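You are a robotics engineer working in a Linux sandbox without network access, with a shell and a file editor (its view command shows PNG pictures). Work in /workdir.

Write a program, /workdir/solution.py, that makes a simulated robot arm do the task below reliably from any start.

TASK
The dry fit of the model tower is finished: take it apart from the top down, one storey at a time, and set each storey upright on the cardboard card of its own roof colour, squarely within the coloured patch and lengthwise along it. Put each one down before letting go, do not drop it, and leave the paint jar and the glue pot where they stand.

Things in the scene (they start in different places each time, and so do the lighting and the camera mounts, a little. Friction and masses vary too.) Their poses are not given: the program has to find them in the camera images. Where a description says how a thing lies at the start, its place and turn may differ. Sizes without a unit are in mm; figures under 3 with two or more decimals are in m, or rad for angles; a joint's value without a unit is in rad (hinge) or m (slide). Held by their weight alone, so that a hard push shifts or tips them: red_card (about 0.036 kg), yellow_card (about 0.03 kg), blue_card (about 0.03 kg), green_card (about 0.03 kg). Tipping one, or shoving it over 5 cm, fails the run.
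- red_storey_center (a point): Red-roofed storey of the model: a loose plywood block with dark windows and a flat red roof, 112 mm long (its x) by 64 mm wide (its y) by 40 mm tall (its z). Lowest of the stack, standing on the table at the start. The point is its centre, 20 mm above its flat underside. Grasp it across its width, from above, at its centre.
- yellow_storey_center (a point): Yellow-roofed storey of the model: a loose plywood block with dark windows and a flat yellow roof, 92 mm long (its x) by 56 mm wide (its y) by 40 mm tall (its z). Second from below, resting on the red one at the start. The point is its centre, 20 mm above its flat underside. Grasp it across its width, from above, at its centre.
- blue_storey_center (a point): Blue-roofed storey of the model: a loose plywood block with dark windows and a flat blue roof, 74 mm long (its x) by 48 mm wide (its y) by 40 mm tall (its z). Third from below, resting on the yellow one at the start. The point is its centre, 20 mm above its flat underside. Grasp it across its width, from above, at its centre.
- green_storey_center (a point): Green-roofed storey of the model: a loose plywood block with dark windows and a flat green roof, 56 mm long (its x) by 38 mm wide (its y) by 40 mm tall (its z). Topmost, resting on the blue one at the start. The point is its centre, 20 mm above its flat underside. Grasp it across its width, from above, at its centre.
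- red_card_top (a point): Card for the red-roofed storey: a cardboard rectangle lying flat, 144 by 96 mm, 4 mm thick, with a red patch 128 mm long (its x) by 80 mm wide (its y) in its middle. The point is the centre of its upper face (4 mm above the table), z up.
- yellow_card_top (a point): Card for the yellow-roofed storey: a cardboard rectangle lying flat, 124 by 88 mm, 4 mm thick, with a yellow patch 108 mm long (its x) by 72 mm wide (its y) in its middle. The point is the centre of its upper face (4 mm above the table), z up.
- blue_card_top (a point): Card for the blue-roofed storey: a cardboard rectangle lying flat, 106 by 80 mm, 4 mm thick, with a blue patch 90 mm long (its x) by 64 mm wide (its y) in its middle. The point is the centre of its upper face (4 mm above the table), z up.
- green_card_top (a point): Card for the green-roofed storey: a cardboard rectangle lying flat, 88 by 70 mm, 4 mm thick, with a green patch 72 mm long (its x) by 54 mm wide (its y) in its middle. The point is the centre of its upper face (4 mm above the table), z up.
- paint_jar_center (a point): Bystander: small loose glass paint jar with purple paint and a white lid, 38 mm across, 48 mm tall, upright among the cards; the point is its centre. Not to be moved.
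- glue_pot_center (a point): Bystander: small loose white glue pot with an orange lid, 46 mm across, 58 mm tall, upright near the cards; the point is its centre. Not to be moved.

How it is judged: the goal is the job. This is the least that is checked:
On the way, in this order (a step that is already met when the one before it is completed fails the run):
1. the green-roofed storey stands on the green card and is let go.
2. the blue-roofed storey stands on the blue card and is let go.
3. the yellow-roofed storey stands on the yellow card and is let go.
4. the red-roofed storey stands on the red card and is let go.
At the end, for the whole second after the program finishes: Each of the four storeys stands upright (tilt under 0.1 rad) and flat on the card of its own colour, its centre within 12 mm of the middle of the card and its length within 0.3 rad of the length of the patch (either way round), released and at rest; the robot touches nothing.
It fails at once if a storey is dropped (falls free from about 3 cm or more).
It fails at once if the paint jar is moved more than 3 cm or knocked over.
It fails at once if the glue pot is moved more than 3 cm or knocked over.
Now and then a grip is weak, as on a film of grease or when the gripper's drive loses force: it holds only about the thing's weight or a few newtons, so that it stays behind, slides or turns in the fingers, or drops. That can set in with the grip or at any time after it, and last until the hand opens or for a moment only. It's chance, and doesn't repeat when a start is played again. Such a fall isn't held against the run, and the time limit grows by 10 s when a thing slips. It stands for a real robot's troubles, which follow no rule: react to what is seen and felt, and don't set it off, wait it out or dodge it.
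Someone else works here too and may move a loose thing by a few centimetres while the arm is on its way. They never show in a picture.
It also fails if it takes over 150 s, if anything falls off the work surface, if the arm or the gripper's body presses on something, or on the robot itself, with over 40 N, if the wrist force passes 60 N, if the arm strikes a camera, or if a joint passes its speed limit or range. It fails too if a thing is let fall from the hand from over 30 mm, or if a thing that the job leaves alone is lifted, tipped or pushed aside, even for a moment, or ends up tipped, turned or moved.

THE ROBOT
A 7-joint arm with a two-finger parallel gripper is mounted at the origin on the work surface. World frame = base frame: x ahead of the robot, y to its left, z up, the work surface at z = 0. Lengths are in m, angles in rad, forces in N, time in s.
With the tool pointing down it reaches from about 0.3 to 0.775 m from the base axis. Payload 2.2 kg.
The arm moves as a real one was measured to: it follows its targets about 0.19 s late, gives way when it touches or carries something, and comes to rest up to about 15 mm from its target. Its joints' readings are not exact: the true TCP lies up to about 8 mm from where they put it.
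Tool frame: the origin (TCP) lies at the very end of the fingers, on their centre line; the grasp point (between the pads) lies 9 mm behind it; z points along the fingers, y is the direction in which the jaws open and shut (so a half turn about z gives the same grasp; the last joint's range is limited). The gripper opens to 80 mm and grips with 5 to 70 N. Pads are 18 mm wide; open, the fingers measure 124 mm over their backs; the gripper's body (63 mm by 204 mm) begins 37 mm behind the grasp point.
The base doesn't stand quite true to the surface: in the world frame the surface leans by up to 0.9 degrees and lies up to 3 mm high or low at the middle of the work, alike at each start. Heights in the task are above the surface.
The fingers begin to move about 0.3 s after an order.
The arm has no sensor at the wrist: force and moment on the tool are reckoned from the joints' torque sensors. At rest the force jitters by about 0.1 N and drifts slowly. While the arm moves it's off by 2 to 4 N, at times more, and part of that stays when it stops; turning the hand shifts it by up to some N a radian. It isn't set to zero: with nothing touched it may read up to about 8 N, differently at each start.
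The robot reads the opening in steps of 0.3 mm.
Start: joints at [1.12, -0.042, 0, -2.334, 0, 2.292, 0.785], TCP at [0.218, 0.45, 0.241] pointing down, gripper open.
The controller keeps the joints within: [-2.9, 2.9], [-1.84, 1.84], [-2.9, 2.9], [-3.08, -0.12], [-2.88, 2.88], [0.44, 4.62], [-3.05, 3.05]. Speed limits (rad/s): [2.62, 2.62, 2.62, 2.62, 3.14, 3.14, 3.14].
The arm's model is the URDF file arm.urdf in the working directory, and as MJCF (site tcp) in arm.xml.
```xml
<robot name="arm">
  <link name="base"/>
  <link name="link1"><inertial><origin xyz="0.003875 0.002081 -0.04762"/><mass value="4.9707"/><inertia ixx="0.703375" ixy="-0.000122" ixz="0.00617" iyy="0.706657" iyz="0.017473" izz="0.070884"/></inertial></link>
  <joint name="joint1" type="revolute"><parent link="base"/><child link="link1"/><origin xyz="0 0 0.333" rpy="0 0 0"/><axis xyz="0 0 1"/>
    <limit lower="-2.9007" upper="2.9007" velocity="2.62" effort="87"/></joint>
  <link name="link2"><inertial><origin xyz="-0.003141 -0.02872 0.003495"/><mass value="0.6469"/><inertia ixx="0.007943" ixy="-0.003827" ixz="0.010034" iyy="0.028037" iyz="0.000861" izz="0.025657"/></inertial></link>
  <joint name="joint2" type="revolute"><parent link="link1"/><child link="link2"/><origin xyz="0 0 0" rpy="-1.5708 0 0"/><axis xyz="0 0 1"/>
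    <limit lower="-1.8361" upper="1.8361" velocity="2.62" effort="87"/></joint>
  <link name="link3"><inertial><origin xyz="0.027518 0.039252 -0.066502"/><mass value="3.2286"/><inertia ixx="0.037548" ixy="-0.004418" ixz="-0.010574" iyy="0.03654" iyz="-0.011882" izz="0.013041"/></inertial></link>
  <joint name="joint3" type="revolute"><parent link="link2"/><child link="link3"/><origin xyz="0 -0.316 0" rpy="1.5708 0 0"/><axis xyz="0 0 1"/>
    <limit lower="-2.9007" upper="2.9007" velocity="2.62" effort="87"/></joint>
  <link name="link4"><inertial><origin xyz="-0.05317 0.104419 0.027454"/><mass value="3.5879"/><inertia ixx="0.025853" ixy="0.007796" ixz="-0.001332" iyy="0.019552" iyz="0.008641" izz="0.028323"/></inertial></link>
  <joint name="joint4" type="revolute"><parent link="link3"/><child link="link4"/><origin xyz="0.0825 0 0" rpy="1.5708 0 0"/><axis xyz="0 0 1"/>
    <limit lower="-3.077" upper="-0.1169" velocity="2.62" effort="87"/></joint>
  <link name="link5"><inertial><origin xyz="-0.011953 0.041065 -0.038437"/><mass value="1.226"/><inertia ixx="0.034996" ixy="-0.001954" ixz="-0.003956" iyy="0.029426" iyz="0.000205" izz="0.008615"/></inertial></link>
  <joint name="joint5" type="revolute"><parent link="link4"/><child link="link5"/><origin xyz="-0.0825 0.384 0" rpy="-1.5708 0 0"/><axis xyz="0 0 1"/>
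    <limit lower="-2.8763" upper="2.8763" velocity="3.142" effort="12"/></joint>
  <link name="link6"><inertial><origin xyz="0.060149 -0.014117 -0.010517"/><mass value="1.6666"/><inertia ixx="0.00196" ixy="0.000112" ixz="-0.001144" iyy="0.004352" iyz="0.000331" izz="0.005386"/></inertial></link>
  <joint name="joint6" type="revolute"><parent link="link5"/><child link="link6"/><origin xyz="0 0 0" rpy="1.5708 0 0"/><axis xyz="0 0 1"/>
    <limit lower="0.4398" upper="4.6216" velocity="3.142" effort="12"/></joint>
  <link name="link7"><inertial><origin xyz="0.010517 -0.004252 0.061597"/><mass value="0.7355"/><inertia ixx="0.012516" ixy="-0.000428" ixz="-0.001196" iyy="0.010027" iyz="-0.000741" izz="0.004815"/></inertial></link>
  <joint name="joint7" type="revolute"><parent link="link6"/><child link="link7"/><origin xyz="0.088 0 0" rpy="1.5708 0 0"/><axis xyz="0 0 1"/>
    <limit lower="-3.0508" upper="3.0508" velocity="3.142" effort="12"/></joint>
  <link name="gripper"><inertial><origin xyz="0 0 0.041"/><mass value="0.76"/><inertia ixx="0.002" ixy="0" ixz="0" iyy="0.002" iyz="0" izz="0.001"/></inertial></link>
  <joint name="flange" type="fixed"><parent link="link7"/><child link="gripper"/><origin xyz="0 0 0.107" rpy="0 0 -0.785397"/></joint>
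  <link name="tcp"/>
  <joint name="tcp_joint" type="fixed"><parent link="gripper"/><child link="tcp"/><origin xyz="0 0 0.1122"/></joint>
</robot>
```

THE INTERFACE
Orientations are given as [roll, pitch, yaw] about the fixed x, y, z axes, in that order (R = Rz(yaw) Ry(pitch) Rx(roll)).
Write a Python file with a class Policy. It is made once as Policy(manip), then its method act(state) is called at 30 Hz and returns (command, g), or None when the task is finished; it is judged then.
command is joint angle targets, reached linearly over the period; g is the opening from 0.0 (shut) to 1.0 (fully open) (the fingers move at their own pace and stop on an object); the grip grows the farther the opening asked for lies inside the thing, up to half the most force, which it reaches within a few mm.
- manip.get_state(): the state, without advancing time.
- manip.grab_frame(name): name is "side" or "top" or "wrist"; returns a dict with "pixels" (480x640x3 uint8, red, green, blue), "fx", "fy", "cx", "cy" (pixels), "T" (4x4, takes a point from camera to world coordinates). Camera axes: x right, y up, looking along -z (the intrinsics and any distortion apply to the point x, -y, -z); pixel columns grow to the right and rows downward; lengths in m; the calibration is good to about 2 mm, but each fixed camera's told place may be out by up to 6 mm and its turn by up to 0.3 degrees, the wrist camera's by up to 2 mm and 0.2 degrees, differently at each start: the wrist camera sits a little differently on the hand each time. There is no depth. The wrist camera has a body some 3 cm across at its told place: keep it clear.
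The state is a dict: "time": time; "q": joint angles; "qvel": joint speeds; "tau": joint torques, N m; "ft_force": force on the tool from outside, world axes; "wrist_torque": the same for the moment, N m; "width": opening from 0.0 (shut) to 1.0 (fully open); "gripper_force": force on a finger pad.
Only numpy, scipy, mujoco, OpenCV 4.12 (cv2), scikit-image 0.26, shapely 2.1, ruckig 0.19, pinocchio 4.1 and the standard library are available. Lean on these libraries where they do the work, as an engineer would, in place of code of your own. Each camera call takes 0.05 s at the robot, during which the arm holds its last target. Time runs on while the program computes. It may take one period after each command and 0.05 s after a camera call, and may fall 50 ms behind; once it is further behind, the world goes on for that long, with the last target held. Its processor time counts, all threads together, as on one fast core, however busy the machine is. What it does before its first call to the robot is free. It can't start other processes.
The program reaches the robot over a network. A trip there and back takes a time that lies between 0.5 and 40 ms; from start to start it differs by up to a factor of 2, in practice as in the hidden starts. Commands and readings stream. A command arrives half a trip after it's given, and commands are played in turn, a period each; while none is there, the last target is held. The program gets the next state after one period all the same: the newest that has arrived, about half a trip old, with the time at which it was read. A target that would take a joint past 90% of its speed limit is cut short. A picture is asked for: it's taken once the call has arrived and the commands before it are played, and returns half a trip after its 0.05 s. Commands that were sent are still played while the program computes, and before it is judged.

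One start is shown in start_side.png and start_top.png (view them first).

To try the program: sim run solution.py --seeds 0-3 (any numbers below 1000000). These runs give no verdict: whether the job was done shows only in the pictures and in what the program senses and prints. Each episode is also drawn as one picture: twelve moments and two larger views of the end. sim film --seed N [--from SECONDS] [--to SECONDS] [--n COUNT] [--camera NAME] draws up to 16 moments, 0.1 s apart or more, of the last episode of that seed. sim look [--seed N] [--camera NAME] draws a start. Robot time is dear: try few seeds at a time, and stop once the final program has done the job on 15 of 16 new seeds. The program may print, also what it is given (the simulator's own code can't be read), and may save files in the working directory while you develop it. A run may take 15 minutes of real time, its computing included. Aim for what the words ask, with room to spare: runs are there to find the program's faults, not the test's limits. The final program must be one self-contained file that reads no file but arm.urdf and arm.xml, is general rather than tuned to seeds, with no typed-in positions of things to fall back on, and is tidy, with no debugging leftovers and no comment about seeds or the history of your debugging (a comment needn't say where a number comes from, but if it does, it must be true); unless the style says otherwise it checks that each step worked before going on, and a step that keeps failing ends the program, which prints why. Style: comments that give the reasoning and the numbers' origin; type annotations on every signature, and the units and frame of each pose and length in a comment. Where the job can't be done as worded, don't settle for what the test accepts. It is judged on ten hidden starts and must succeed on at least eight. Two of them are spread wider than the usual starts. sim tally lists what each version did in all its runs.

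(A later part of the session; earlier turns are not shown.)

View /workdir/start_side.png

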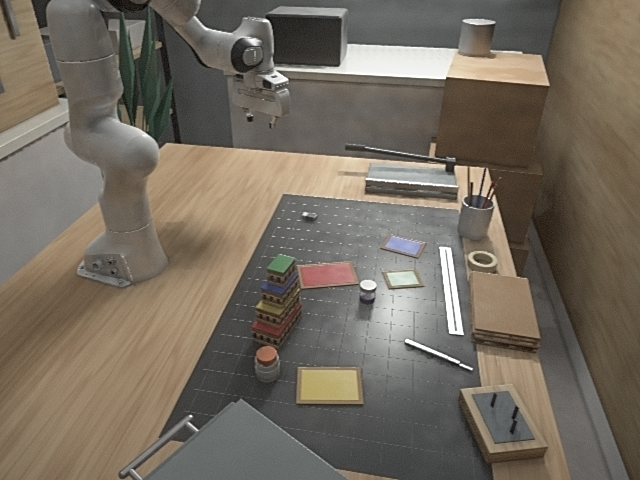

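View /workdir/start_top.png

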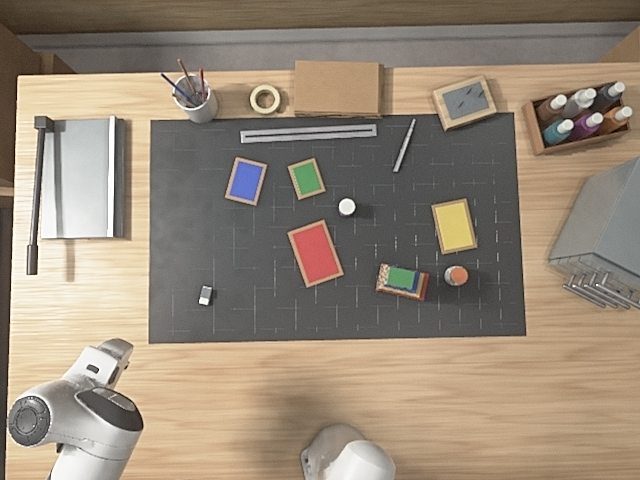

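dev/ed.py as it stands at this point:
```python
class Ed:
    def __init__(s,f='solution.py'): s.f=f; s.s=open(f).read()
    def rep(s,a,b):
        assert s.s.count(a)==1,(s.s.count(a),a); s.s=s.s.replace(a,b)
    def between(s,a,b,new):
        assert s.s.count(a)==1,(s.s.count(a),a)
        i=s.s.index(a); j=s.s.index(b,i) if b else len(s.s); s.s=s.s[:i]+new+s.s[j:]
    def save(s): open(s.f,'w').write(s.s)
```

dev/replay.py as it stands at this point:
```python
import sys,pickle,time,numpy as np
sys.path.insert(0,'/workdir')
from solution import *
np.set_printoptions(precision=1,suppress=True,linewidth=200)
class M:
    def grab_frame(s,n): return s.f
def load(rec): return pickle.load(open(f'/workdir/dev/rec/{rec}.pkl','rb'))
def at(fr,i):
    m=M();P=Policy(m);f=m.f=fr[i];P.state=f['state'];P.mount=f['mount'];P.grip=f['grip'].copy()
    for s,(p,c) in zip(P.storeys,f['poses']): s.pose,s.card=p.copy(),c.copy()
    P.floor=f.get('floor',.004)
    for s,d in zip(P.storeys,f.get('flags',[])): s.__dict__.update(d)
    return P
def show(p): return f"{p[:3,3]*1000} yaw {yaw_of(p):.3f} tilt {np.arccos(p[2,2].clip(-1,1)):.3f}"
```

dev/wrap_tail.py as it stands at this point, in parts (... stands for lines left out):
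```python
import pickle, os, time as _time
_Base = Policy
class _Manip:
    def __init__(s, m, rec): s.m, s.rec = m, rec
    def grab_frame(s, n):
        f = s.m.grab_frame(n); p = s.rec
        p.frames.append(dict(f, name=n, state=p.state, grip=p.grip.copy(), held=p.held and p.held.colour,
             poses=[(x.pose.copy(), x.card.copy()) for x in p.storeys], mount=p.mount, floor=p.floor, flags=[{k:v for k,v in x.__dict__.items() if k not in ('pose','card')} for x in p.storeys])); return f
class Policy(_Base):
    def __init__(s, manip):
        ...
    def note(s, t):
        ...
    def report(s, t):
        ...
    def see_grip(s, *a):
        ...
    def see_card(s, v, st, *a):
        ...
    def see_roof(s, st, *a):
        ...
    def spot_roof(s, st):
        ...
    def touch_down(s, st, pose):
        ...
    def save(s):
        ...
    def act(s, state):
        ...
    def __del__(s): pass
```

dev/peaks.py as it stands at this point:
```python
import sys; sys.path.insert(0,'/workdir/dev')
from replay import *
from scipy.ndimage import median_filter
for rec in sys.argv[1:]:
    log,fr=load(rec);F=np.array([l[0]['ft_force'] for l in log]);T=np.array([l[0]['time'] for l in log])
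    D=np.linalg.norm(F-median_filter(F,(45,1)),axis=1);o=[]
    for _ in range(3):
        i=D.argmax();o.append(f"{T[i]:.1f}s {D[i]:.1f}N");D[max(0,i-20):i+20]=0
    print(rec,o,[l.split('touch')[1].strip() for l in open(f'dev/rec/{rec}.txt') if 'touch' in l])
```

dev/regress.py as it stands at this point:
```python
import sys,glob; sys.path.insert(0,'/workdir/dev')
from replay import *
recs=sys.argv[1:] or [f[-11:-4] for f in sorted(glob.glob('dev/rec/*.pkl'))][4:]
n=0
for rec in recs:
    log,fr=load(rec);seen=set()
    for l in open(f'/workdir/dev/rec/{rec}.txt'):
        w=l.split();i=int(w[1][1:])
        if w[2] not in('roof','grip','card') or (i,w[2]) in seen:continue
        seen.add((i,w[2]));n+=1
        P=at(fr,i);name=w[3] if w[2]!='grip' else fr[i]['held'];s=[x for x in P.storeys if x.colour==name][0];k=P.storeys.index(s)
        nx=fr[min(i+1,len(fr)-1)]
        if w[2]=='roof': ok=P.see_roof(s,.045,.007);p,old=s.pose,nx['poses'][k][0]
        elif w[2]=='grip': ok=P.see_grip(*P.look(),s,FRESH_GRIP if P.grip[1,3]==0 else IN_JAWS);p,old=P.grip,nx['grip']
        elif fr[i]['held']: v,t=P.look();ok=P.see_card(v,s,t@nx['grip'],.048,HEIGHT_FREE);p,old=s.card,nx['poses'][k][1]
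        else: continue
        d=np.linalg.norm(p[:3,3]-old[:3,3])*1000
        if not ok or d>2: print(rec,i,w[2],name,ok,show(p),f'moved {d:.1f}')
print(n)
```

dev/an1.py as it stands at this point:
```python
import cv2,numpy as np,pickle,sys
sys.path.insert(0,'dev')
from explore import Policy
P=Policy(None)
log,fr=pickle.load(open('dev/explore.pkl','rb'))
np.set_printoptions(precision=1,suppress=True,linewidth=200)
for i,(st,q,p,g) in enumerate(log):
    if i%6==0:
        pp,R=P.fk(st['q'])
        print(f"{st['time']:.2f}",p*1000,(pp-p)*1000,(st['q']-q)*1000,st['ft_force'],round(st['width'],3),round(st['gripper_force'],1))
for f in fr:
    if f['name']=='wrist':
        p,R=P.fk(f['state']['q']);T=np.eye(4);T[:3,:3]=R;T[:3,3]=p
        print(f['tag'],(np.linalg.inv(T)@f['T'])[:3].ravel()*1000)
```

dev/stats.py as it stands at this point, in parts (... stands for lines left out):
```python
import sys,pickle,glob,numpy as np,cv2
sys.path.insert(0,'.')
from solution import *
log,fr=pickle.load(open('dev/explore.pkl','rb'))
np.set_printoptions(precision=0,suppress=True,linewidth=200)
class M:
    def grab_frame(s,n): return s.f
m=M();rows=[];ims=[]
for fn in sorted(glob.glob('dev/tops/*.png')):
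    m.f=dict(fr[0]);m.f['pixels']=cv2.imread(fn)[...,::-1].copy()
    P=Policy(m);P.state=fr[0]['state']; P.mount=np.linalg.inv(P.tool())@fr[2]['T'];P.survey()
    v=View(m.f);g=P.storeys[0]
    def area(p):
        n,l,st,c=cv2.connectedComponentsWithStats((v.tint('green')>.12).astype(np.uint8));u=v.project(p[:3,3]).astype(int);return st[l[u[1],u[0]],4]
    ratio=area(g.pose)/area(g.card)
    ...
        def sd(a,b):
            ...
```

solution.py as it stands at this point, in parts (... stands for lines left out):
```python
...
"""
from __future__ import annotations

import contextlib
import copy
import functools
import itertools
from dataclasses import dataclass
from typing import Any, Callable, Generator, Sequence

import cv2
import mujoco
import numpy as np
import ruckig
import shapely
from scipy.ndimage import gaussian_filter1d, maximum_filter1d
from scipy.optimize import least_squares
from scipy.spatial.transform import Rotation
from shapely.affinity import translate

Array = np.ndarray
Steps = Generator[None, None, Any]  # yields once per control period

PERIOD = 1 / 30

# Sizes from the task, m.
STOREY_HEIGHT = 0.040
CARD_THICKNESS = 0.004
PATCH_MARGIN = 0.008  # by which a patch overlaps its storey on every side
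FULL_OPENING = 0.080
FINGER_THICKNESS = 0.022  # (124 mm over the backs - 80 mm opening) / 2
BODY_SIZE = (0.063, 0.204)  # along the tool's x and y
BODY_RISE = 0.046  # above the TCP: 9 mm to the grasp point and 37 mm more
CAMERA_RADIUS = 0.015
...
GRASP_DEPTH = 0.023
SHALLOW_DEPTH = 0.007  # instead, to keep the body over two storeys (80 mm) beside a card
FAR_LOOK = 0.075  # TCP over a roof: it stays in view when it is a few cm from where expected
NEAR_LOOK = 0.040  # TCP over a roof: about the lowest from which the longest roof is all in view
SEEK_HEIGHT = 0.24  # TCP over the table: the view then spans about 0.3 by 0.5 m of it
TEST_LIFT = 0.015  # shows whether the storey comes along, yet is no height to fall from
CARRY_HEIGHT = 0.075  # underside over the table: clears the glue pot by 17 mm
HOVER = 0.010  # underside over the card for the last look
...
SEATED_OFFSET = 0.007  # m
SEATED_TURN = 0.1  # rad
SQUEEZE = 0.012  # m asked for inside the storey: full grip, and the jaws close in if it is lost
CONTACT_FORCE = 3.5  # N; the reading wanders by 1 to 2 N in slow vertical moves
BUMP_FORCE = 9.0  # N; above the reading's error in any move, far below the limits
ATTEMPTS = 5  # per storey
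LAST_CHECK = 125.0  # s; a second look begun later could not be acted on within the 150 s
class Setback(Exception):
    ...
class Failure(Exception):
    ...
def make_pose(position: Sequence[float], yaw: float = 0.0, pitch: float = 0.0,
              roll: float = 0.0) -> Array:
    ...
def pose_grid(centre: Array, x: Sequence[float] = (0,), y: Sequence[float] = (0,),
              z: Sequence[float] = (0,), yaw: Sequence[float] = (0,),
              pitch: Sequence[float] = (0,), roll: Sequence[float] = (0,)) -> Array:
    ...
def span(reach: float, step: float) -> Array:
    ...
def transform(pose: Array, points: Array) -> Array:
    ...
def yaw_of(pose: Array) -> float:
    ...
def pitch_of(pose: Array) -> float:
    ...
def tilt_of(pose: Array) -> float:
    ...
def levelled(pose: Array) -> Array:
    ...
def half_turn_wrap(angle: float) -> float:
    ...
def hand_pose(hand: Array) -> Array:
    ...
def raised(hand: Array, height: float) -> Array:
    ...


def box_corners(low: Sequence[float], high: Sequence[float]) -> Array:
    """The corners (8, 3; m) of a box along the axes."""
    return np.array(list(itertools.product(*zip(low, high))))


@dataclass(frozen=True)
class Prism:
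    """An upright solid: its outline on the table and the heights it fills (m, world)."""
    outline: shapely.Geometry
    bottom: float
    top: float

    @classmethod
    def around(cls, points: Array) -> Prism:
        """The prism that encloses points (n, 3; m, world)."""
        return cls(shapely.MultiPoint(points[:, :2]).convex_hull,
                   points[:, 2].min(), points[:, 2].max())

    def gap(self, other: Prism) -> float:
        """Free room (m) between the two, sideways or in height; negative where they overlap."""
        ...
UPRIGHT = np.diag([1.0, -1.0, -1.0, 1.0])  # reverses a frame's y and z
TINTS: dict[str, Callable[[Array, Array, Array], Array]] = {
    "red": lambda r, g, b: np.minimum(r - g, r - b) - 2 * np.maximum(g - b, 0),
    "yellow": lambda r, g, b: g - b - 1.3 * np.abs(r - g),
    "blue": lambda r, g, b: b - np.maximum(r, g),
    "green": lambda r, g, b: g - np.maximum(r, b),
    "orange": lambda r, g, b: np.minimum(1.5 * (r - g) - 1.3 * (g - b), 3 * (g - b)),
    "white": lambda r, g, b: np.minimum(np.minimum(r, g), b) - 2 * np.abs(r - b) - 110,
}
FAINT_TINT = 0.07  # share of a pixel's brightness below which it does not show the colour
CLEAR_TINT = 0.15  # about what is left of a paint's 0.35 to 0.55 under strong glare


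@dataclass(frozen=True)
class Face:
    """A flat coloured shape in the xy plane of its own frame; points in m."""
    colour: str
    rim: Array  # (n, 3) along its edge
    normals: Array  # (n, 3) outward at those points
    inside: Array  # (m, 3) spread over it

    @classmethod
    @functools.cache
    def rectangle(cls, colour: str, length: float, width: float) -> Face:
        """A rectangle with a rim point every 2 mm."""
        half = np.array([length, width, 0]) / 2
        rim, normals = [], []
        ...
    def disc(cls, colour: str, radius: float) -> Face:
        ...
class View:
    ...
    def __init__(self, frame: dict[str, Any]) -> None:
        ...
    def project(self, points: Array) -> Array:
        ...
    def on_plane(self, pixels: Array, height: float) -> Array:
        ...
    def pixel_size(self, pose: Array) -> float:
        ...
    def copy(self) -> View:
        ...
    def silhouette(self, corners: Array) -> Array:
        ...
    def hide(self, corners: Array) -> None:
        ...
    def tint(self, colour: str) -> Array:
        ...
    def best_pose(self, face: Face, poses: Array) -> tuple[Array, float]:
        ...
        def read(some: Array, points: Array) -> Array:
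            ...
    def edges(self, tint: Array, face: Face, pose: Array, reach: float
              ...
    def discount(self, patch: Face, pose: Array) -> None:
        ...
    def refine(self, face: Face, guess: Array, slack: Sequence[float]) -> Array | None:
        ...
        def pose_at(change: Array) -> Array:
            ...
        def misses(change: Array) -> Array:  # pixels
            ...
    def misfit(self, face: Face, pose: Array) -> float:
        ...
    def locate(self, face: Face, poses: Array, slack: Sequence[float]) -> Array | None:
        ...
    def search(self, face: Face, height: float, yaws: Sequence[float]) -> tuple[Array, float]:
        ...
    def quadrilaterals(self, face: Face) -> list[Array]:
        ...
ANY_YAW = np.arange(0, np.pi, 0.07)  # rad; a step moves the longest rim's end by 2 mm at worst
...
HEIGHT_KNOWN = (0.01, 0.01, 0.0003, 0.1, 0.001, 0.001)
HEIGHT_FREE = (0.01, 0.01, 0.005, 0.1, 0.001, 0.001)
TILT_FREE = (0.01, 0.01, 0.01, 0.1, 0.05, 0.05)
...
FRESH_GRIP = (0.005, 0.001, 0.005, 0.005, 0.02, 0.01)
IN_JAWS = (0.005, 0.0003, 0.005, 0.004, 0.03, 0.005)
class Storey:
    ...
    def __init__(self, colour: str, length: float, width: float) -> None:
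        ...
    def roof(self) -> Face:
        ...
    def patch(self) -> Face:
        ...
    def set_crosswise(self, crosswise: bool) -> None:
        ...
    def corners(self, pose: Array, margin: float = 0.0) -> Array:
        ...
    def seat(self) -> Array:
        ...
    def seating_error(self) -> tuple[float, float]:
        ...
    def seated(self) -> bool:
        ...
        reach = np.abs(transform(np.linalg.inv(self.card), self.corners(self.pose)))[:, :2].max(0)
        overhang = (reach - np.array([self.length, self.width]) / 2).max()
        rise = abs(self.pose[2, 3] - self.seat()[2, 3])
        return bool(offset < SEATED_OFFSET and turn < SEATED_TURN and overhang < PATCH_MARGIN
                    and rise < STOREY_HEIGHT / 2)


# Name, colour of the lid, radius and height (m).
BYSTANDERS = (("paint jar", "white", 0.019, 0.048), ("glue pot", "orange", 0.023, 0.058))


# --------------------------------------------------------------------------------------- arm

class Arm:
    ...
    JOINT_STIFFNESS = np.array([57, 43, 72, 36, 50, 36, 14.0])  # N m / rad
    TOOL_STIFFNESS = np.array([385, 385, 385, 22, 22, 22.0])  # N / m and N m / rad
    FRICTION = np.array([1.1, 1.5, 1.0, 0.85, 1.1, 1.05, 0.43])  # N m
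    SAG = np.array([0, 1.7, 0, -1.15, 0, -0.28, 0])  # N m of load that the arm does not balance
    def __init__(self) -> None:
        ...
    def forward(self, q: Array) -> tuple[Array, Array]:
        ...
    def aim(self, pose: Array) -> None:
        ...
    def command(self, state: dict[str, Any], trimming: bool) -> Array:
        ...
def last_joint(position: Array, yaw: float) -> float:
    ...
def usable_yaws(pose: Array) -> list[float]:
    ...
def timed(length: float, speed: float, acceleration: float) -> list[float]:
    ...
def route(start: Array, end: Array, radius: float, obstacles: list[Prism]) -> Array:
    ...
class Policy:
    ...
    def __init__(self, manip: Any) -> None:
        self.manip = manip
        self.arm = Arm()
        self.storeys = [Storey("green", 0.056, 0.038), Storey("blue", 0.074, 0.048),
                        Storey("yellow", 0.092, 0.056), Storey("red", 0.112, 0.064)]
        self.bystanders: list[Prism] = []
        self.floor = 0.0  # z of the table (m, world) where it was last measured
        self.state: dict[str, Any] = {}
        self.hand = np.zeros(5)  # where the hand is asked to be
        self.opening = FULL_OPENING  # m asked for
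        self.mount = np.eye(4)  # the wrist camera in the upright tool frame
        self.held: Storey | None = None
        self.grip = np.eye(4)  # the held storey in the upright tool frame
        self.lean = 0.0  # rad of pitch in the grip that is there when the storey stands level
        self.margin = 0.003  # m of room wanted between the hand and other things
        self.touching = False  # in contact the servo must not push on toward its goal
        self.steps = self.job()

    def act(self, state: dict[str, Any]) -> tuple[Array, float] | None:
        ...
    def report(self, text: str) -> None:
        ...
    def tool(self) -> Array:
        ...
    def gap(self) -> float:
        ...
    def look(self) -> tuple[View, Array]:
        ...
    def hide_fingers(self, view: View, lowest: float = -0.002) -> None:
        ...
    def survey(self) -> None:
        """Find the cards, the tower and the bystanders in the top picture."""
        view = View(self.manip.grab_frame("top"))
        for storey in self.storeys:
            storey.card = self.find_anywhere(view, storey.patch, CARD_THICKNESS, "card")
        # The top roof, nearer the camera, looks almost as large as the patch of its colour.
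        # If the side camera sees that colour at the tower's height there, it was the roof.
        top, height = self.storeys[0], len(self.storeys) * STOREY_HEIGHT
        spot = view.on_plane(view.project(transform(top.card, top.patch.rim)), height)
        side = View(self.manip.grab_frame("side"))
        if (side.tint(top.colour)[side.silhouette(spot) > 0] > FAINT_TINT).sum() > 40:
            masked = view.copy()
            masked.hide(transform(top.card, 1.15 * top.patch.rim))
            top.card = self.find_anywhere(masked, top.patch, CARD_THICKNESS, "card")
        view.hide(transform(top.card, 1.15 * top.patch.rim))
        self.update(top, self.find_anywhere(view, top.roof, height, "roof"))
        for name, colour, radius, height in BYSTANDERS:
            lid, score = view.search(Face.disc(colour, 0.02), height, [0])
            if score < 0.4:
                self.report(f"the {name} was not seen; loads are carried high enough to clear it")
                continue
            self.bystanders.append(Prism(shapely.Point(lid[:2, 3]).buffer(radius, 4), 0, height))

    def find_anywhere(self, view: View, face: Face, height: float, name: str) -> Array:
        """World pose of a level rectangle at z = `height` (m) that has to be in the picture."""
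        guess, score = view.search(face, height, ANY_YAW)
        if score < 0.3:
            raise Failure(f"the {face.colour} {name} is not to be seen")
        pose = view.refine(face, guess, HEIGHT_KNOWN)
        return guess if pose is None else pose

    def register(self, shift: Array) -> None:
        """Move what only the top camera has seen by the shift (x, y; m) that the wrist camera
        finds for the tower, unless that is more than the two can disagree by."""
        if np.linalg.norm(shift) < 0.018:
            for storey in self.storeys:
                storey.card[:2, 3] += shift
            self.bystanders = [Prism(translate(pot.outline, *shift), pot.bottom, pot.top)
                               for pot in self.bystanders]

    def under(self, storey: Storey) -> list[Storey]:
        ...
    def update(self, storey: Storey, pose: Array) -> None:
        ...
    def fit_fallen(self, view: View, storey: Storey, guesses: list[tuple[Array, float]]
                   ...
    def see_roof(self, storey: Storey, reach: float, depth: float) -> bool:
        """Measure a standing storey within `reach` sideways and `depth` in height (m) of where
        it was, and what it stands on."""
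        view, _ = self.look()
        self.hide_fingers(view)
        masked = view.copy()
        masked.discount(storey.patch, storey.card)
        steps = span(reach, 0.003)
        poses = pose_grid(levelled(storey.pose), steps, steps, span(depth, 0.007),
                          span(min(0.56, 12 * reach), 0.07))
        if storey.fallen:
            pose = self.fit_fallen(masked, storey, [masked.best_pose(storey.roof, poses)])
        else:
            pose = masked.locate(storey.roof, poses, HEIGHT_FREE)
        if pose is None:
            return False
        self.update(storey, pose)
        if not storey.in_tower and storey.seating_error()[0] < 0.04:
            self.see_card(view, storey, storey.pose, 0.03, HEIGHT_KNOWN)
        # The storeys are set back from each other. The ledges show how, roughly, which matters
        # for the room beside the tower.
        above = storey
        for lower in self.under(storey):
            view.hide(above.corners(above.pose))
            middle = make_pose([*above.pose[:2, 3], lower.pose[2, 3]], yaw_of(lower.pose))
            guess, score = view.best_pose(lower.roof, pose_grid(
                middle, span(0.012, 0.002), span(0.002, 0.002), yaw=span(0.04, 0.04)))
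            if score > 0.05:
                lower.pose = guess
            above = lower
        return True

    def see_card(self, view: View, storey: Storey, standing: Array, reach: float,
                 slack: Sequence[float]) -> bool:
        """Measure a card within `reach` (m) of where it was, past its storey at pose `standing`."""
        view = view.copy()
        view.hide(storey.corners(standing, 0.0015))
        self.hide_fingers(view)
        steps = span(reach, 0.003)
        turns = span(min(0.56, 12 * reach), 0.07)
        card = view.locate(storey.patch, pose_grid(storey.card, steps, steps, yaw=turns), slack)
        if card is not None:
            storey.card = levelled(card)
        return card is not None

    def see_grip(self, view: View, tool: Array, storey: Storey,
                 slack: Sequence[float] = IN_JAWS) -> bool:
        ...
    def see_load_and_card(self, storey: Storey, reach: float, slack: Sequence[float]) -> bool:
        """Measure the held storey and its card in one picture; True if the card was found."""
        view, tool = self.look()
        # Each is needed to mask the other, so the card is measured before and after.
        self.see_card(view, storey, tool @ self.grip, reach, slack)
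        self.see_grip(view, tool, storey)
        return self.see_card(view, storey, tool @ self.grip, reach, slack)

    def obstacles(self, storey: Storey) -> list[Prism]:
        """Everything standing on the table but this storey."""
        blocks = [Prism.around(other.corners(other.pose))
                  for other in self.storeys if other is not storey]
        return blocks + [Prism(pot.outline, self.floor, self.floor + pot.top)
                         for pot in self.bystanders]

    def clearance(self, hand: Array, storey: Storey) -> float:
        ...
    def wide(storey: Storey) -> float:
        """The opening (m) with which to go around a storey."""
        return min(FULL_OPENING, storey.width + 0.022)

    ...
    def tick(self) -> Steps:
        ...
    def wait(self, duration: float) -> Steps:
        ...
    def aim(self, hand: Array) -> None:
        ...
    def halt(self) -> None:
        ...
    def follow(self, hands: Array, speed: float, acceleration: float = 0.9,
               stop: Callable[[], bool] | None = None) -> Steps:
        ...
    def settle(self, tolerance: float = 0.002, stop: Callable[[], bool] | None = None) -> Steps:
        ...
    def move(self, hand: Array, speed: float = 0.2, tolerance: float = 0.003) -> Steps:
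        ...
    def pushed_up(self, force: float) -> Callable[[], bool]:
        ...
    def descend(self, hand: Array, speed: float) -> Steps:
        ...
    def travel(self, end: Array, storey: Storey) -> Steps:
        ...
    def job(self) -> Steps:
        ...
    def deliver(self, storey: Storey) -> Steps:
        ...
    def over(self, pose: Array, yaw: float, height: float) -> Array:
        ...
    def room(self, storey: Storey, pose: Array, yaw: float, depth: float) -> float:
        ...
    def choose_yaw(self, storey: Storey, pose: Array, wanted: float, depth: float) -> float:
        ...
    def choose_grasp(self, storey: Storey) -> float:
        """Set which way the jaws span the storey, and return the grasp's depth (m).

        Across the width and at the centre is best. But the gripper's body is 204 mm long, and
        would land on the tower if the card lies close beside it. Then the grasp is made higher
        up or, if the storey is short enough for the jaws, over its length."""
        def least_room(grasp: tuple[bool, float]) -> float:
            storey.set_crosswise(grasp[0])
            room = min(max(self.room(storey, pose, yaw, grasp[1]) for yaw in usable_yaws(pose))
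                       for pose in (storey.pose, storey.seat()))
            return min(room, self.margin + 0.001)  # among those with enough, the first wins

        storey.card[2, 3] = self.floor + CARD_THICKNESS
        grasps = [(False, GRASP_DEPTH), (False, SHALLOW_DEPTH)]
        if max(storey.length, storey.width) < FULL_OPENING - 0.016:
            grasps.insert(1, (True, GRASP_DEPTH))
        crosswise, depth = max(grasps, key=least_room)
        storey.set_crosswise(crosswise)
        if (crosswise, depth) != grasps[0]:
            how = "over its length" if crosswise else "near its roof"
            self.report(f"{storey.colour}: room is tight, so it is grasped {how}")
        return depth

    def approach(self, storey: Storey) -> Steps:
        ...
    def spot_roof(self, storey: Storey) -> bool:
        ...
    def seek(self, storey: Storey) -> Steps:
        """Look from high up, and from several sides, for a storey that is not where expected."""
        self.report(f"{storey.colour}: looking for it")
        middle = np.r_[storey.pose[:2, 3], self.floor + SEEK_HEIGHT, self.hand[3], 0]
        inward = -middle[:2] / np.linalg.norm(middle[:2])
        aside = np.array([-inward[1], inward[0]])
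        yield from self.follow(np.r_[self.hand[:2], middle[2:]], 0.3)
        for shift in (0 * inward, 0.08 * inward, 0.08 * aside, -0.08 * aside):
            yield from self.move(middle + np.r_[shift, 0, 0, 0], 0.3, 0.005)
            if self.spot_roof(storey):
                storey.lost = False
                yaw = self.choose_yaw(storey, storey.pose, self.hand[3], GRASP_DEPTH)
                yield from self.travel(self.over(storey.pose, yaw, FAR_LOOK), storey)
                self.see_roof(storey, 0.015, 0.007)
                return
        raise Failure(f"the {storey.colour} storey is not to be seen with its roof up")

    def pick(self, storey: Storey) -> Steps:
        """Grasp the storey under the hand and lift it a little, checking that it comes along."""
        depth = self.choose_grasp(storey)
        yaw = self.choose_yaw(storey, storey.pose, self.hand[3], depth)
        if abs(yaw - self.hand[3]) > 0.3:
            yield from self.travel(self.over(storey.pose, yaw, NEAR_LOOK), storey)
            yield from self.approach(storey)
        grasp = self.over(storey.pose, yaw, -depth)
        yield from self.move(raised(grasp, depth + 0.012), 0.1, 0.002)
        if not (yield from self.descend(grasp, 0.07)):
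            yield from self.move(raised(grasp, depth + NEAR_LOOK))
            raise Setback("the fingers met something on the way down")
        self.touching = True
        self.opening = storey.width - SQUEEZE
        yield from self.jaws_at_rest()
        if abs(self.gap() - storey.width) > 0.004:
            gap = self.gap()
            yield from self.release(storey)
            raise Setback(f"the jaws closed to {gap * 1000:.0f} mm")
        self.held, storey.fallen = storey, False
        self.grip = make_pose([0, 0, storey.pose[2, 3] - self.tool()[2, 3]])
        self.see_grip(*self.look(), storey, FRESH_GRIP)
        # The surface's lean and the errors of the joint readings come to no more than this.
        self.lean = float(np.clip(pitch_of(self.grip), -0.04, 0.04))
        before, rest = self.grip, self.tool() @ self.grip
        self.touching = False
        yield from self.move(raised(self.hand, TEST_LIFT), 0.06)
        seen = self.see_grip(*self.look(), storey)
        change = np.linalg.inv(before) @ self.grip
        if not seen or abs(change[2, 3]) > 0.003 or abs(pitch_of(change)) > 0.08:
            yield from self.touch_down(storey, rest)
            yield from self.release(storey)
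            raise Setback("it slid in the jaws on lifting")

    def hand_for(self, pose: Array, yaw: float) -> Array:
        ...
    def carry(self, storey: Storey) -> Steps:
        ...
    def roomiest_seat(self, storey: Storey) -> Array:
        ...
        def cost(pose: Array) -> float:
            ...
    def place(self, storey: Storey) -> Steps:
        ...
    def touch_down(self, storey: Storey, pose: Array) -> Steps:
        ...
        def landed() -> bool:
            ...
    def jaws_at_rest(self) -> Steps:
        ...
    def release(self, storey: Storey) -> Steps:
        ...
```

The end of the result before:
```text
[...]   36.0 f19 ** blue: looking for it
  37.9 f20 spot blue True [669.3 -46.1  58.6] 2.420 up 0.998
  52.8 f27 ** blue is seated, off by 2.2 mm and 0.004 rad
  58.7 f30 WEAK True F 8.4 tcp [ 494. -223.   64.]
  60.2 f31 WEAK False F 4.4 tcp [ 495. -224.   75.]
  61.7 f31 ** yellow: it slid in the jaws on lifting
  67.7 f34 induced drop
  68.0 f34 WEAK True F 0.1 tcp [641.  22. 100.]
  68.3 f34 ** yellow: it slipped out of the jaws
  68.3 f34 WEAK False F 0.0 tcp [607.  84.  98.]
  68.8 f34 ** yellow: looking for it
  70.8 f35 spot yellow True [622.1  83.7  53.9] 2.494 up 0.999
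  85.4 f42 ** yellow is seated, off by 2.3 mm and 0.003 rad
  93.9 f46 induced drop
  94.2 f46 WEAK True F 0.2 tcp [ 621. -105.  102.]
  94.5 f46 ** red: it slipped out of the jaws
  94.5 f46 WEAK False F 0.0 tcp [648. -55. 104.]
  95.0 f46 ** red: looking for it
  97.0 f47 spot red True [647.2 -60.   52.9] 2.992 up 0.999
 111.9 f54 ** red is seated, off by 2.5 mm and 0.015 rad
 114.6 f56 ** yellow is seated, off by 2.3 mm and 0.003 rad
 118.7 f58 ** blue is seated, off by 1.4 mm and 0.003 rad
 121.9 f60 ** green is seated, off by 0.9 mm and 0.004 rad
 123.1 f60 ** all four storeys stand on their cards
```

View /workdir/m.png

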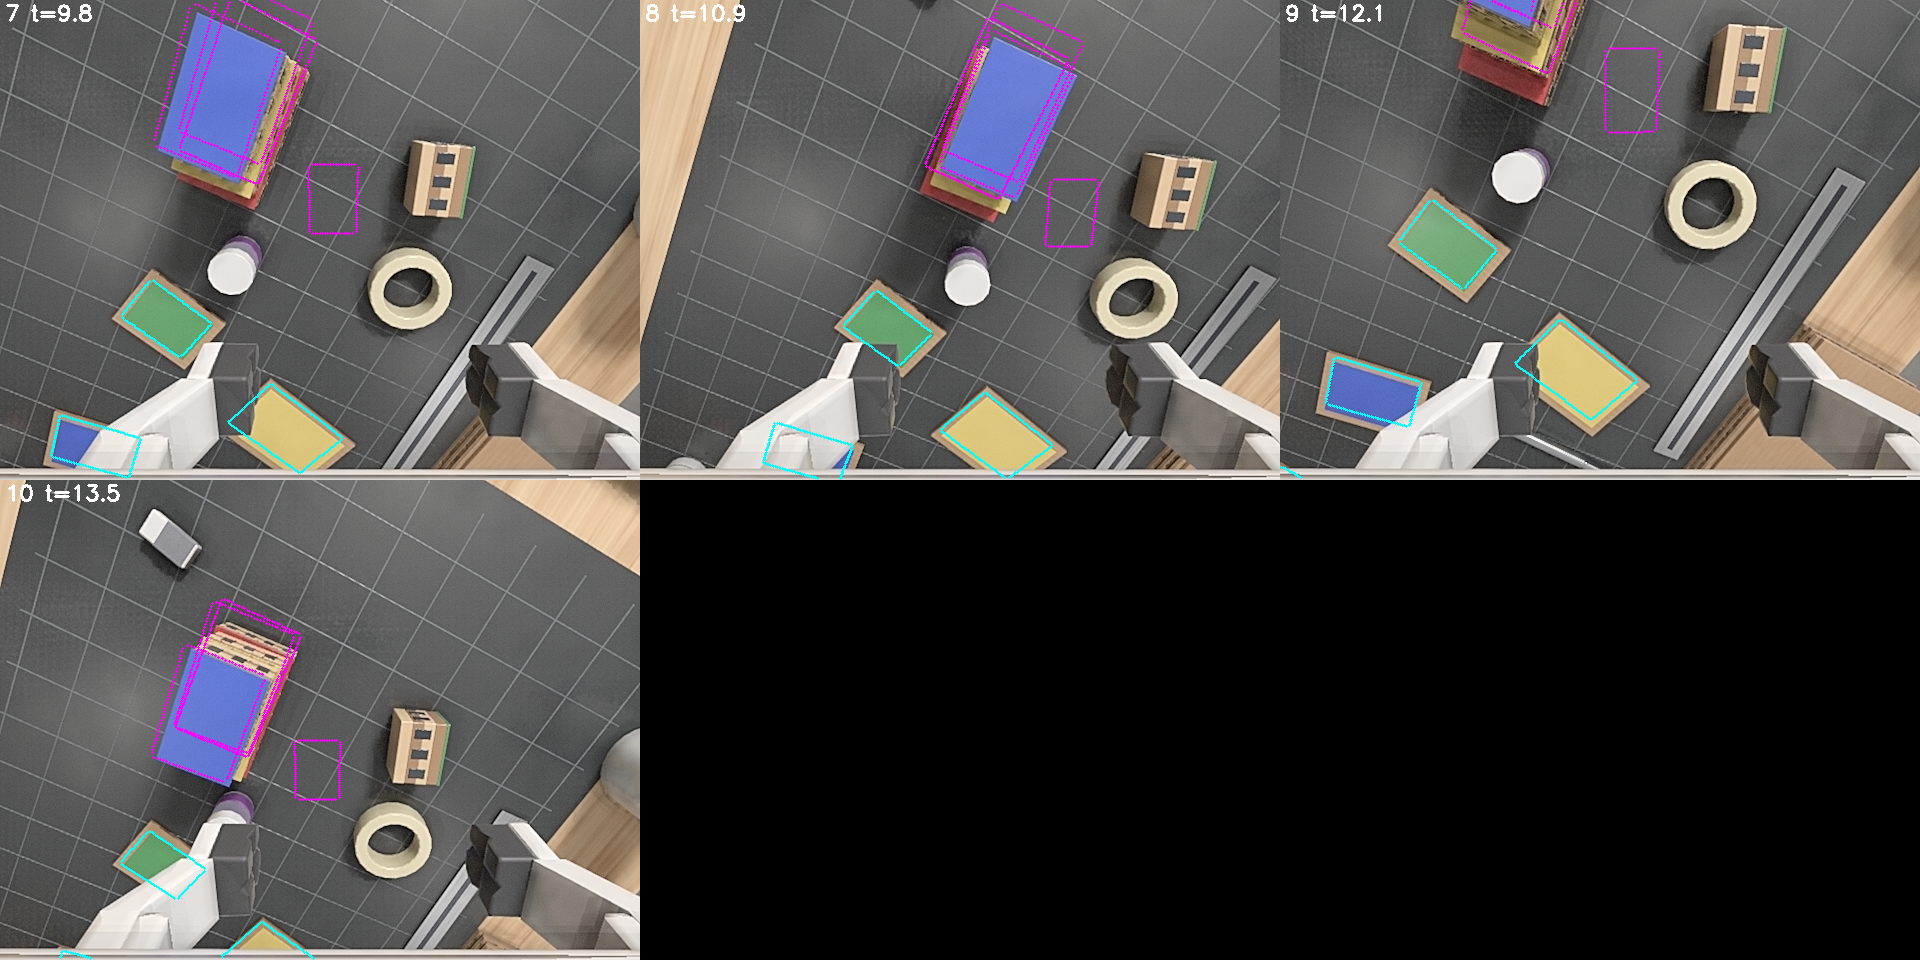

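```bash
cd /workdir; python - <<'EOF'
import sys; sys.path.insert(0,'dev')
from ed import Ed
e=Ed()
e.between('        # The storeys are set back from each other.','    def see_card(self','''        self.see_ledges(view, storey)
        self.see_bystanders(view)
        return True

    def see_ledges(self, view: View, storey: Storey) -> None:
        """Place the storeys under this one by how much of their roofs shows. They are set back
        from each other, which matters for the room beside the tower."""
        view = view.copy()
        above = storey
        for lower in self.under(storey):
            view.hide(above.corners(above.pose, 0.001))
            votes = np.nan_to_num(np.sign(view.tint(lower.colour) - CLEAR_TINT))
            middle = make_pose([*above.pose[:2, 3], lower.pose[2, 3]], yaw_of(lower.pose))
            overlap = (lower.length - max(above.length, above.width)) / 2
            lower.pose = max(
                (middle @ make_pose([shift, 0, 0]) for shift in np.linspace(-overlap, overlap, 9)),
                key=lambda pose: votes[view.silhouette(transform(pose, lower.roof.rim)) > 0].sum())
            above = lower

    def see_bystanders(self, view: View) -> None:
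        """Measure afresh the bystanders whose lids show clearly in a wrist picture."""
        for pot in self.bystanders:
            guess = make_pose([*pot.place, self.floor + pot.height])
            steps = span(0.04, 0.002)
            lid, score = view.best_pose(pot.lid, pose_grid(guess, steps, steps))
            if score > 0.6:
                pot.place = lid[:2, 3]

''')
e.between('# Name, colour of the lid','\n\n# ----','''@dataclass
class Bystander:
    """An upright pot that is to be left alone."""
    name: str
    lid: Face
    radius: float  # m
    height: float  # m
    place: Array = field(default_factory=lambda: np.zeros(2))  # x and y (m, world)
''')
e.rep('import dataclass\n','import dataclass, field\n')
e.rep('from shapely.affinity import translate\n','')
e.rep('''        self.bystanders: list[Prism] = []
''','''        self.bystanders = [Bystander("paint jar", Face.disc("white", 0.019), 0.019, 0.048),
                           Bystander("glue pot", Face.disc("orange", 0.019), 0.023, 0.058)]
''')
e.between('        for name, colour, radius, height in BYSTANDERS','    def find_anywhere','''        for pot in list(self.bystanders):
            lid, score = view.search(pot.lid, pot.height, [0])
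            pot.place = lid[:2, 3]
            if score < 0.4:
                self.report(f"the {pot.name} was not seen; the hand keeps above its height")
                self.bystanders = [other for other in self.bystanders if other is not pot]

''')
e.rep('''            self.bystanders = [Prism(translate(pot.outline, *shift), pot.bottom, pot.top)
                               for pot in self.bystanders]
''','''            for pot in self.bystanders:
                pot.place = pot.place + shift
''')
e.rep('''        return blocks + [Prism(pot.outline, self.floor, self.floor + pot.top)
                         for pot in self.bystanders]''','''        return blocks + [Prism(shapely.Point(pot.place).buffer(pot.radius, 4), self.floor,
                               self.floor + pot.height) for pot in self.bystanders]''')
e.rep('''        return min(FULL_OPENING, storey.width + 0.022)''','''        return storey.width + JAW_PLAY''')
e.rep('''SQUEEZE =''','''JAW_PLAY = 0.016  # m that the jaws open beyond a storey: all there is for the widest one
SQUEEZE =''')
e.rep('< FULL_OPENING - 0.016:','+ JAW_PLAY <= FULL_OPENING:')
e.rep('''        self.see_grip(*self.look(), storey, FRESH_GRIP)
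''','''        seen_before = self.see_grip(*self.look(), storey, FRESH_GRIP)
''')
e.rep('''        if not seen or abs(change[2, 3]) > 0.003 or abs(pitch_of(change)) > 0.08:''','''        if (seen_before and not seen) or abs(change[2, 3]) > 0.003 or abs(pitch_of(change)) > 0.08:''')
e.rep('''        grasp = self.over(storey.pose, yaw, -depth)
''','''        grasp = self.over(storey.pose, yaw, -depth)
        # The fingers are modelled as boxes; their tips are about a centimetre thinner.
        if self.clearance(grasp, storey) < -0.012:
            raise Failure(f"there is no room for the hand round the {storey.colour} storey")
''')
e.rep('''        self.see_grip(view, tool, storey)
        return self.see_card(view, storey, tool @ self.grip, reach, slack)
''','''        self.see_grip(view, tool, storey)
        found = self.see_card(view, storey, tool @ self.grip, reach, slack)
        self.hide_fingers(view)
        view.hide(storey.corners(tool @ self.grip))
        self.see_bystanders(view)
        return found
''')
e.rep('''                storey.lost = False
                yaw = self.choose_yaw(storey, storey.pose, self.hand[3], GRASP_DEPTH)
''','''                # If it merely failed to show, as under glare, try the other way round.
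                other_way = self.hand[3] + np.copysign(np.pi, last_joint(self.hand, self.hand[3]))
                wanted, storey.lost = self.hand[3] if storey.lost else other_way, False
                yaw = self.choose_yaw(storey, storey.pose, wanted, GRASP_DEPTH)
''')
e.save()
e=Ed('dev/wrap_tail.py')
e.rep("floor=p.floor,","floor=p.floor, pots=[(x.name,x.place.copy()) for x in p.bystanders],")
e.save()
EOF
cat > dev/ledge.py <<'EOF'
import sys,glob; sys.path.insert(0,'/workdir/dev')
from replay import *
import solution
recs=[f[-11:-4] for f in sorted(glob.glob('dev/rec/*.pkl'))][4:]
for r in recs:
    log,fr=load(r);m=M();P=Policy(m);m.grab_frame=lambda n:fr[1] if n=='top' else fr[2];P.state=fr[1]['state'];P.survey();pots=P.bystanders
    first={}
    for l in open(f'dev/rec/{r}.txt'):
        w=l.split()
        if w[2]=='roof' and w[4]=='True': first.setdefault(w[3],int(w[1][1:]))
    P=at(fr,4);P.bystanders=pots;P.see_roof(P.storeys[0],.009,0)
    print(r,[np.round((P.storeys[k].pose[:2,3]-fr[first[c]+1]['poses'][k][0][:2,3])*1000) for k,c in enumerate(['green','blue','yellow','red']) if c in first])
    if r not in recs[:4]: continue
    for pot in pots:
      for rad in(.017,.019,.021):
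        o=[]
        for i in range(3,len(fr)):
            Q=at(fr,i);v,t=Q.look();Q.hide_fingers(v);st=span(.04,.002)
            lid,sc=v.best_pose(Face.disc(pot.lid.colour,rad),pose_grid(make_pose([*pot.place,Q.floor+pot.height]),st,st))
            if sc>.5:o.append((round(sc,2),*np.round((lid[:2,3]-pot.place)*1000).astype(int).tolist()))
        print('   ',pot.name,rad,o[:9])
EOF
python dev/ledge.py
```

```text
2187174 [array([-1.,  1.]), array([-2., -0.]), array([-1.,  3.]), array([-2.,  0.])]
    paint jar 0.017 [(0.68, 8, -6), (0.5, 12, 8), (0.68, 8, -6), (0.51, 12, 8), (0.74, 8, -8)]
    paint jar 0.019 [(0.56, 6, -4), (0.84, 10, -2), (0.67, 8, -8)]
    paint jar 0.021 [(0.54, 4, -4), (0.9, 10, -2), (0.51, 10, -8)]
    glue pot 0.017 [(0.58, 12, 12), (0.58, 12, 10), (0.54, 10, 4)]
    glue pot 0.019 [(0.59, 12, 10), (0.65, 6, -4), (0.51, 8, 2)]
    glue pot 0.021 [(0.53, 6, -6), (0.53, 8, -2), (0.74, 8, 0), (0.55, 6, -2)]
2187192 [array([-1.,  0.]), array([ 0., -0.]), array([ 2., -4.]), array([ 2., -4.])]
    paint jar 0.017 [(0.65, 2, -4), (0.7, 0, 0), (0.62, -2, -2), (0.69, 0, -2), (0.58, 0, 2), (0.82, -6, -2), (0.8, -6, -4)]
    paint jar 0.019 [(0.79, 2, -4), (0.79, 0, 0), (0.56, -2, 0), (0.79, 0, 0), (0.61, -2, 8), (0.85, -6, -2), (0.68, -6, -2)]
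    paint jar 0.021 [(0.84, 0, 2), (0.84, 0, 4), (0.55, -4, 2), (0.87, 0, 4), (0.64, -2, 8)]
    glue pot 0.017 []
    glue pot 0.019 []
    glue pot 0.021 []
2187339 [array([-1.,  1.]), array([-1., -1.]), array([-4.,  1.]), array([-5.,  1.])]
    paint jar 0.017 [(0.98, 8, -4), (0.61, 12, -6), (0.95, 8, -6), (0.62, 10, -8)]
    paint jar 0.019 [(0.97, 6, -4), (0.53, 12, -6), (0.92, 10, -4), (0.6, 10, -6)]
    paint jar 0.021 [(0.69, 8, -4), (0.56, 8, -4)]
    glue pot 0.017 [(0.53, 22, 8), (0.51, 22, 12)]
    glue pot 0.019 [(0.63, 12, 4), (0.53, 20, 10)]
    glue pot 0.021 [(0.83, 16, 4)]
2187354 [array([-0.,  1.]), array([-2.,  1.]), array([-2., -0.]), array([-3., -1.])]
    paint jar 0.017 [(0.91, -6, 2), (0.92, 0, 0), (0.64, 2, 0), (0.75, 2, 0), (0.91, -6, 2), (0.82, 0, 0), (0.7, -2, 0), (0.94, -2, 0), (0.81, 0, 0)]
    paint jar 0.019 [(0.98, -4, 2), (0.95, 0, 0), (0.56, -2, 2), (0.7, 0, 2), (0.97, -4, 2), (0.77, 0, 2), (0.68, 0, 0), (0.93, -2, 0), (0.78, 0, 2)]
    paint jar 0.021 [(0.74, -6, 0), (0.58, 0, 0), (0.68, -4, 2), (0.51, -2, 2), (0.51, -2, 2), (0.67, -2, 0), (0.55, -6, 6)]
    glue pot 0.017 []
    glue pot 0.019 []
    glue pot 0.021 []
2189166 [array([-0.,  0.]), array([-1., -1.]), array([-2.,  0.]), array([1., 0.])]
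2189199 [array([-0.,  0.]), array([ 0., -0.]), array([-15.,  10.]), array([-32.,  20.])]
2192701 [array([0., 0.])]
2198245 [array([0., 0.]), array([-1., -1.]), array([ 2., -2.]), array([ 2., -1.])]
2198700 [array([-0.,  0.])]
```

```bash
cd /workdir; python - <<'EOF'
import sys; sys.path.insert(0,'/workdir/dev')
from replay import *
log,fr=load('2189199');ims=[]
for i in (3,4):
    P=at(fr,i);P.bystanders=[];P.see_roof(P.storeys[0],.045,.007);v=View(fr[i]);im=fr[i]['pixels'][...,::-1].copy()
    for s in P.storeys:
        print(show(s.pose))
        for u in v.project(transform(s.pose,s.roof.rim)): cv2.circle(im,(int(u[0]),int(u[1])),0,(255,0,255),-1)
    t=np.dstack([np.nan_to_num(v.tint(c))>.15 for c in('blue','yellow','red')]).astype(np.uint8)*255
    ims+=[cv2.resize(x[60:420,220:480],None,fx=2,fy=2) for x in(im,t)]
cv2.imwrite('m.png',np.hstack(ims))
EOF
```

View /workdir/m.png

```text
[ 432.  -198.3  165. ] yaw 2.631 tilt 0.000
[ 439.7 -202.8  125. ] yaw 2.617 tilt 0.000
[ 432.  -198.3   85. ] yaw 2.617 tilt 0.000
[ 423.3 -193.3   45. ] yaw 2.617 tilt 0.000
[ 431.9 -197.8  164.9] yaw 2.631 tilt 0.000
[ 439.7 -202.3  124.9] yaw 2.617 tilt 0.000
[ 432.1 -197.5   84.9] yaw 2.577 tilt 0.000
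[ 423.6 -192.1   44.9] yaw 2.577 tilt 0.000
```

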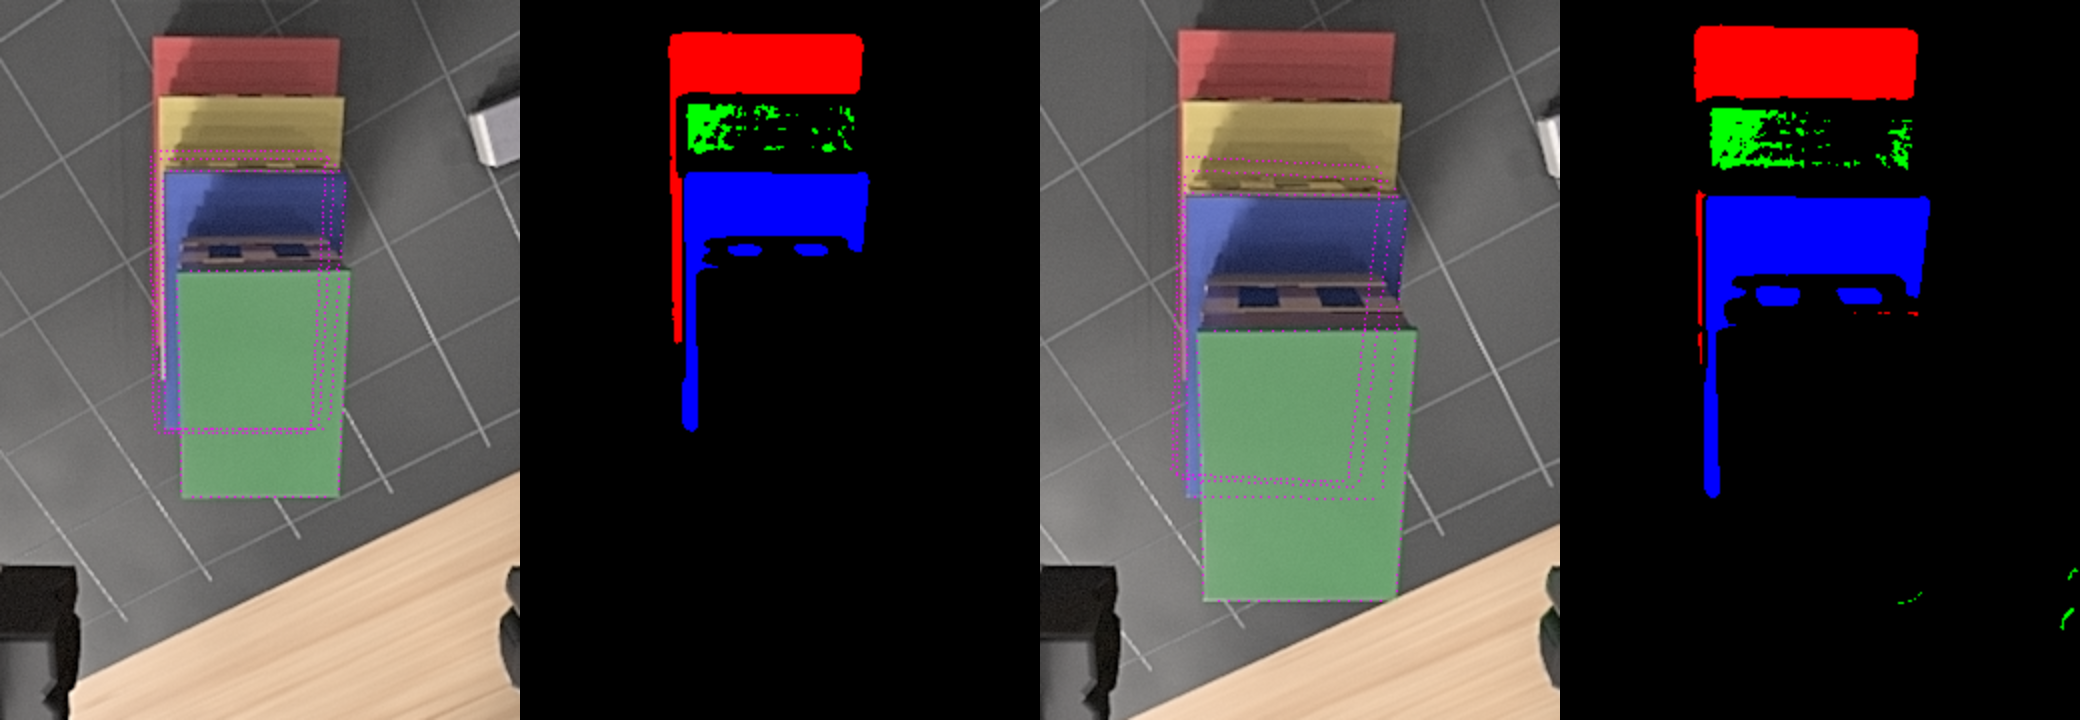

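```bash
cd /workdir; cat > dev/wb.py <<'EOF'
import sys,glob; sys.path.insert(0,'/workdir/dev')
from replay import *
np.set_printoptions(precision=2)
log,fe=pickle.load(open('dev/explore.pkl','rb'))
def gain(rgb):
    p=rgb[::8,::8].reshape(-1,3);mx=p.max(1);g=p[(np.ptp(p,axis=1)<.2*mx)&(mx>35)&(mx<200)]
    r=np.median(g/g.mean(1,keepdims=True),0);return 1/r
def col(v,pts):
    u=np.rint(v.project(pts)).astype(int);ok=(u[:,0]>3)&(u[:,0]<636)&(u[:,1]>3)&(u[:,1]<340);u=u[ok]
    return np.median(v.rgb[u[:,1],u[:,0]],0) if len(u)>5 else None
rows={'topY':[],'topWood':[],'wY':[],'wCard':[]}
for fn in sorted(glob.glob('dev/tops/*.png')):
    f=dict(fe[0]);f['pixels']=cv2.imread(fn)[...,::-1].copy();v=View(f);s=Policy(None).storeys[2]
    p,sc=v.search(s.patch,.004,ANY_YAW);g=gain(v.rgb)
    rows['topY'].append(np.r_[col(v,transform(p,s.patch.inside)),g]);rows['topWood'].append(np.r_[np.median(v.rgb[260:330,20:130].reshape(-1,3),0),g])
for r in [f[-11:-4] for f in sorted(glob.glob('dev/rec/*.pkl'))]:
    log,fr=load(r)
    for i,f in enumerate(fr[:-1]):
        if f['held']=='yellow':
            v=View(f);g=gain(v.rgb);s=Policy(None).storeys[2];t=v.pose@np.linalg.inv(f['mount'])
            c=col(v,transform(t@fr[i+1]['grip'],s.roof.inside))
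            if c is not None: rows['wY'].append(np.r_[c,g])
            cd=fr[i+1]['poses'][2][1]
            if np.linalg.norm(cd[:2,3]-t[:2,3])<.05:
                c=col(v,transform(cd,s.patch.rim+.004*s.patch.normals)[np.abs(s.patch.normals[:,0])>0])
                if c is not None: rows['wCard'].append(np.r_[c,g])
for k,a in rows.items():
    a=np.array(a);print(k,len(a),'gain',a[:,3:].min(0),a[:,3:].max(0))
    for name,c in(('raw',a[:,:3]),('wb',a[:,:3]*a[:,3:])):
        r,g,b=c.T;n=c.max(1)+20
        print('  ',name,*[f"k={w}: {np.percentile((g-b-w*abs(r-g))/n,[0,5,50,95,100])}" for w in(1.3,1.0)])
EOF
python dev/wb.py
```

```text
topY 160 gain [0.97 0.99 0.99] [1.02 1.01 1.04]
   raw k=1.3: [0.19 0.21 0.26 0.28 0.29] k=1.0: [0.21 0.23 0.27 0.29 0.3 ]
   wb k=1.3: [0.16 0.19 0.24 0.27 0.29] k=1.0: [0.18 0.22 0.26 0.28 0.3 ]
topWood 160 gain [0.97 0.99 0.99] [1.02 1.01 1.04]
   raw k=1.3: [-0.03  0.02  0.05  0.08  0.1 ] k=1.0: [0.01 0.04 0.07 0.09 0.11]
   wb k=1.3: [-0.04 -0.    0.04  0.06  0.08] k=1.0: [0.   0.03 0.05 0.08 0.09]
wY 52 gain [0.99 1.   1.  ] [1.01 1.   1.01]
   raw k=1.3: [0.16 0.17 0.18 0.19 0.2 ] k=1.0: [0.19 0.2  0.21 0.22 0.23]
   wb k=1.3: [0.16 0.17 0.18 0.19 0.2 ] k=1.0: [0.19 0.2  0.21 0.22 0.22]
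wCard 22 gain [0.99 1.   1.  ] [1.01 1.   1.01]
   raw k=1.3: [-0.09 -0.09  0.02  0.09  0.1 ] k=1.0: [-0.03 -0.03  0.06  0.13  0.14]
   wb k=1.3: [-0.09 -0.09  0.02  0.09  0.09] k=1.0: [-0.03 -0.03  0.06  0.13  0.13]
```

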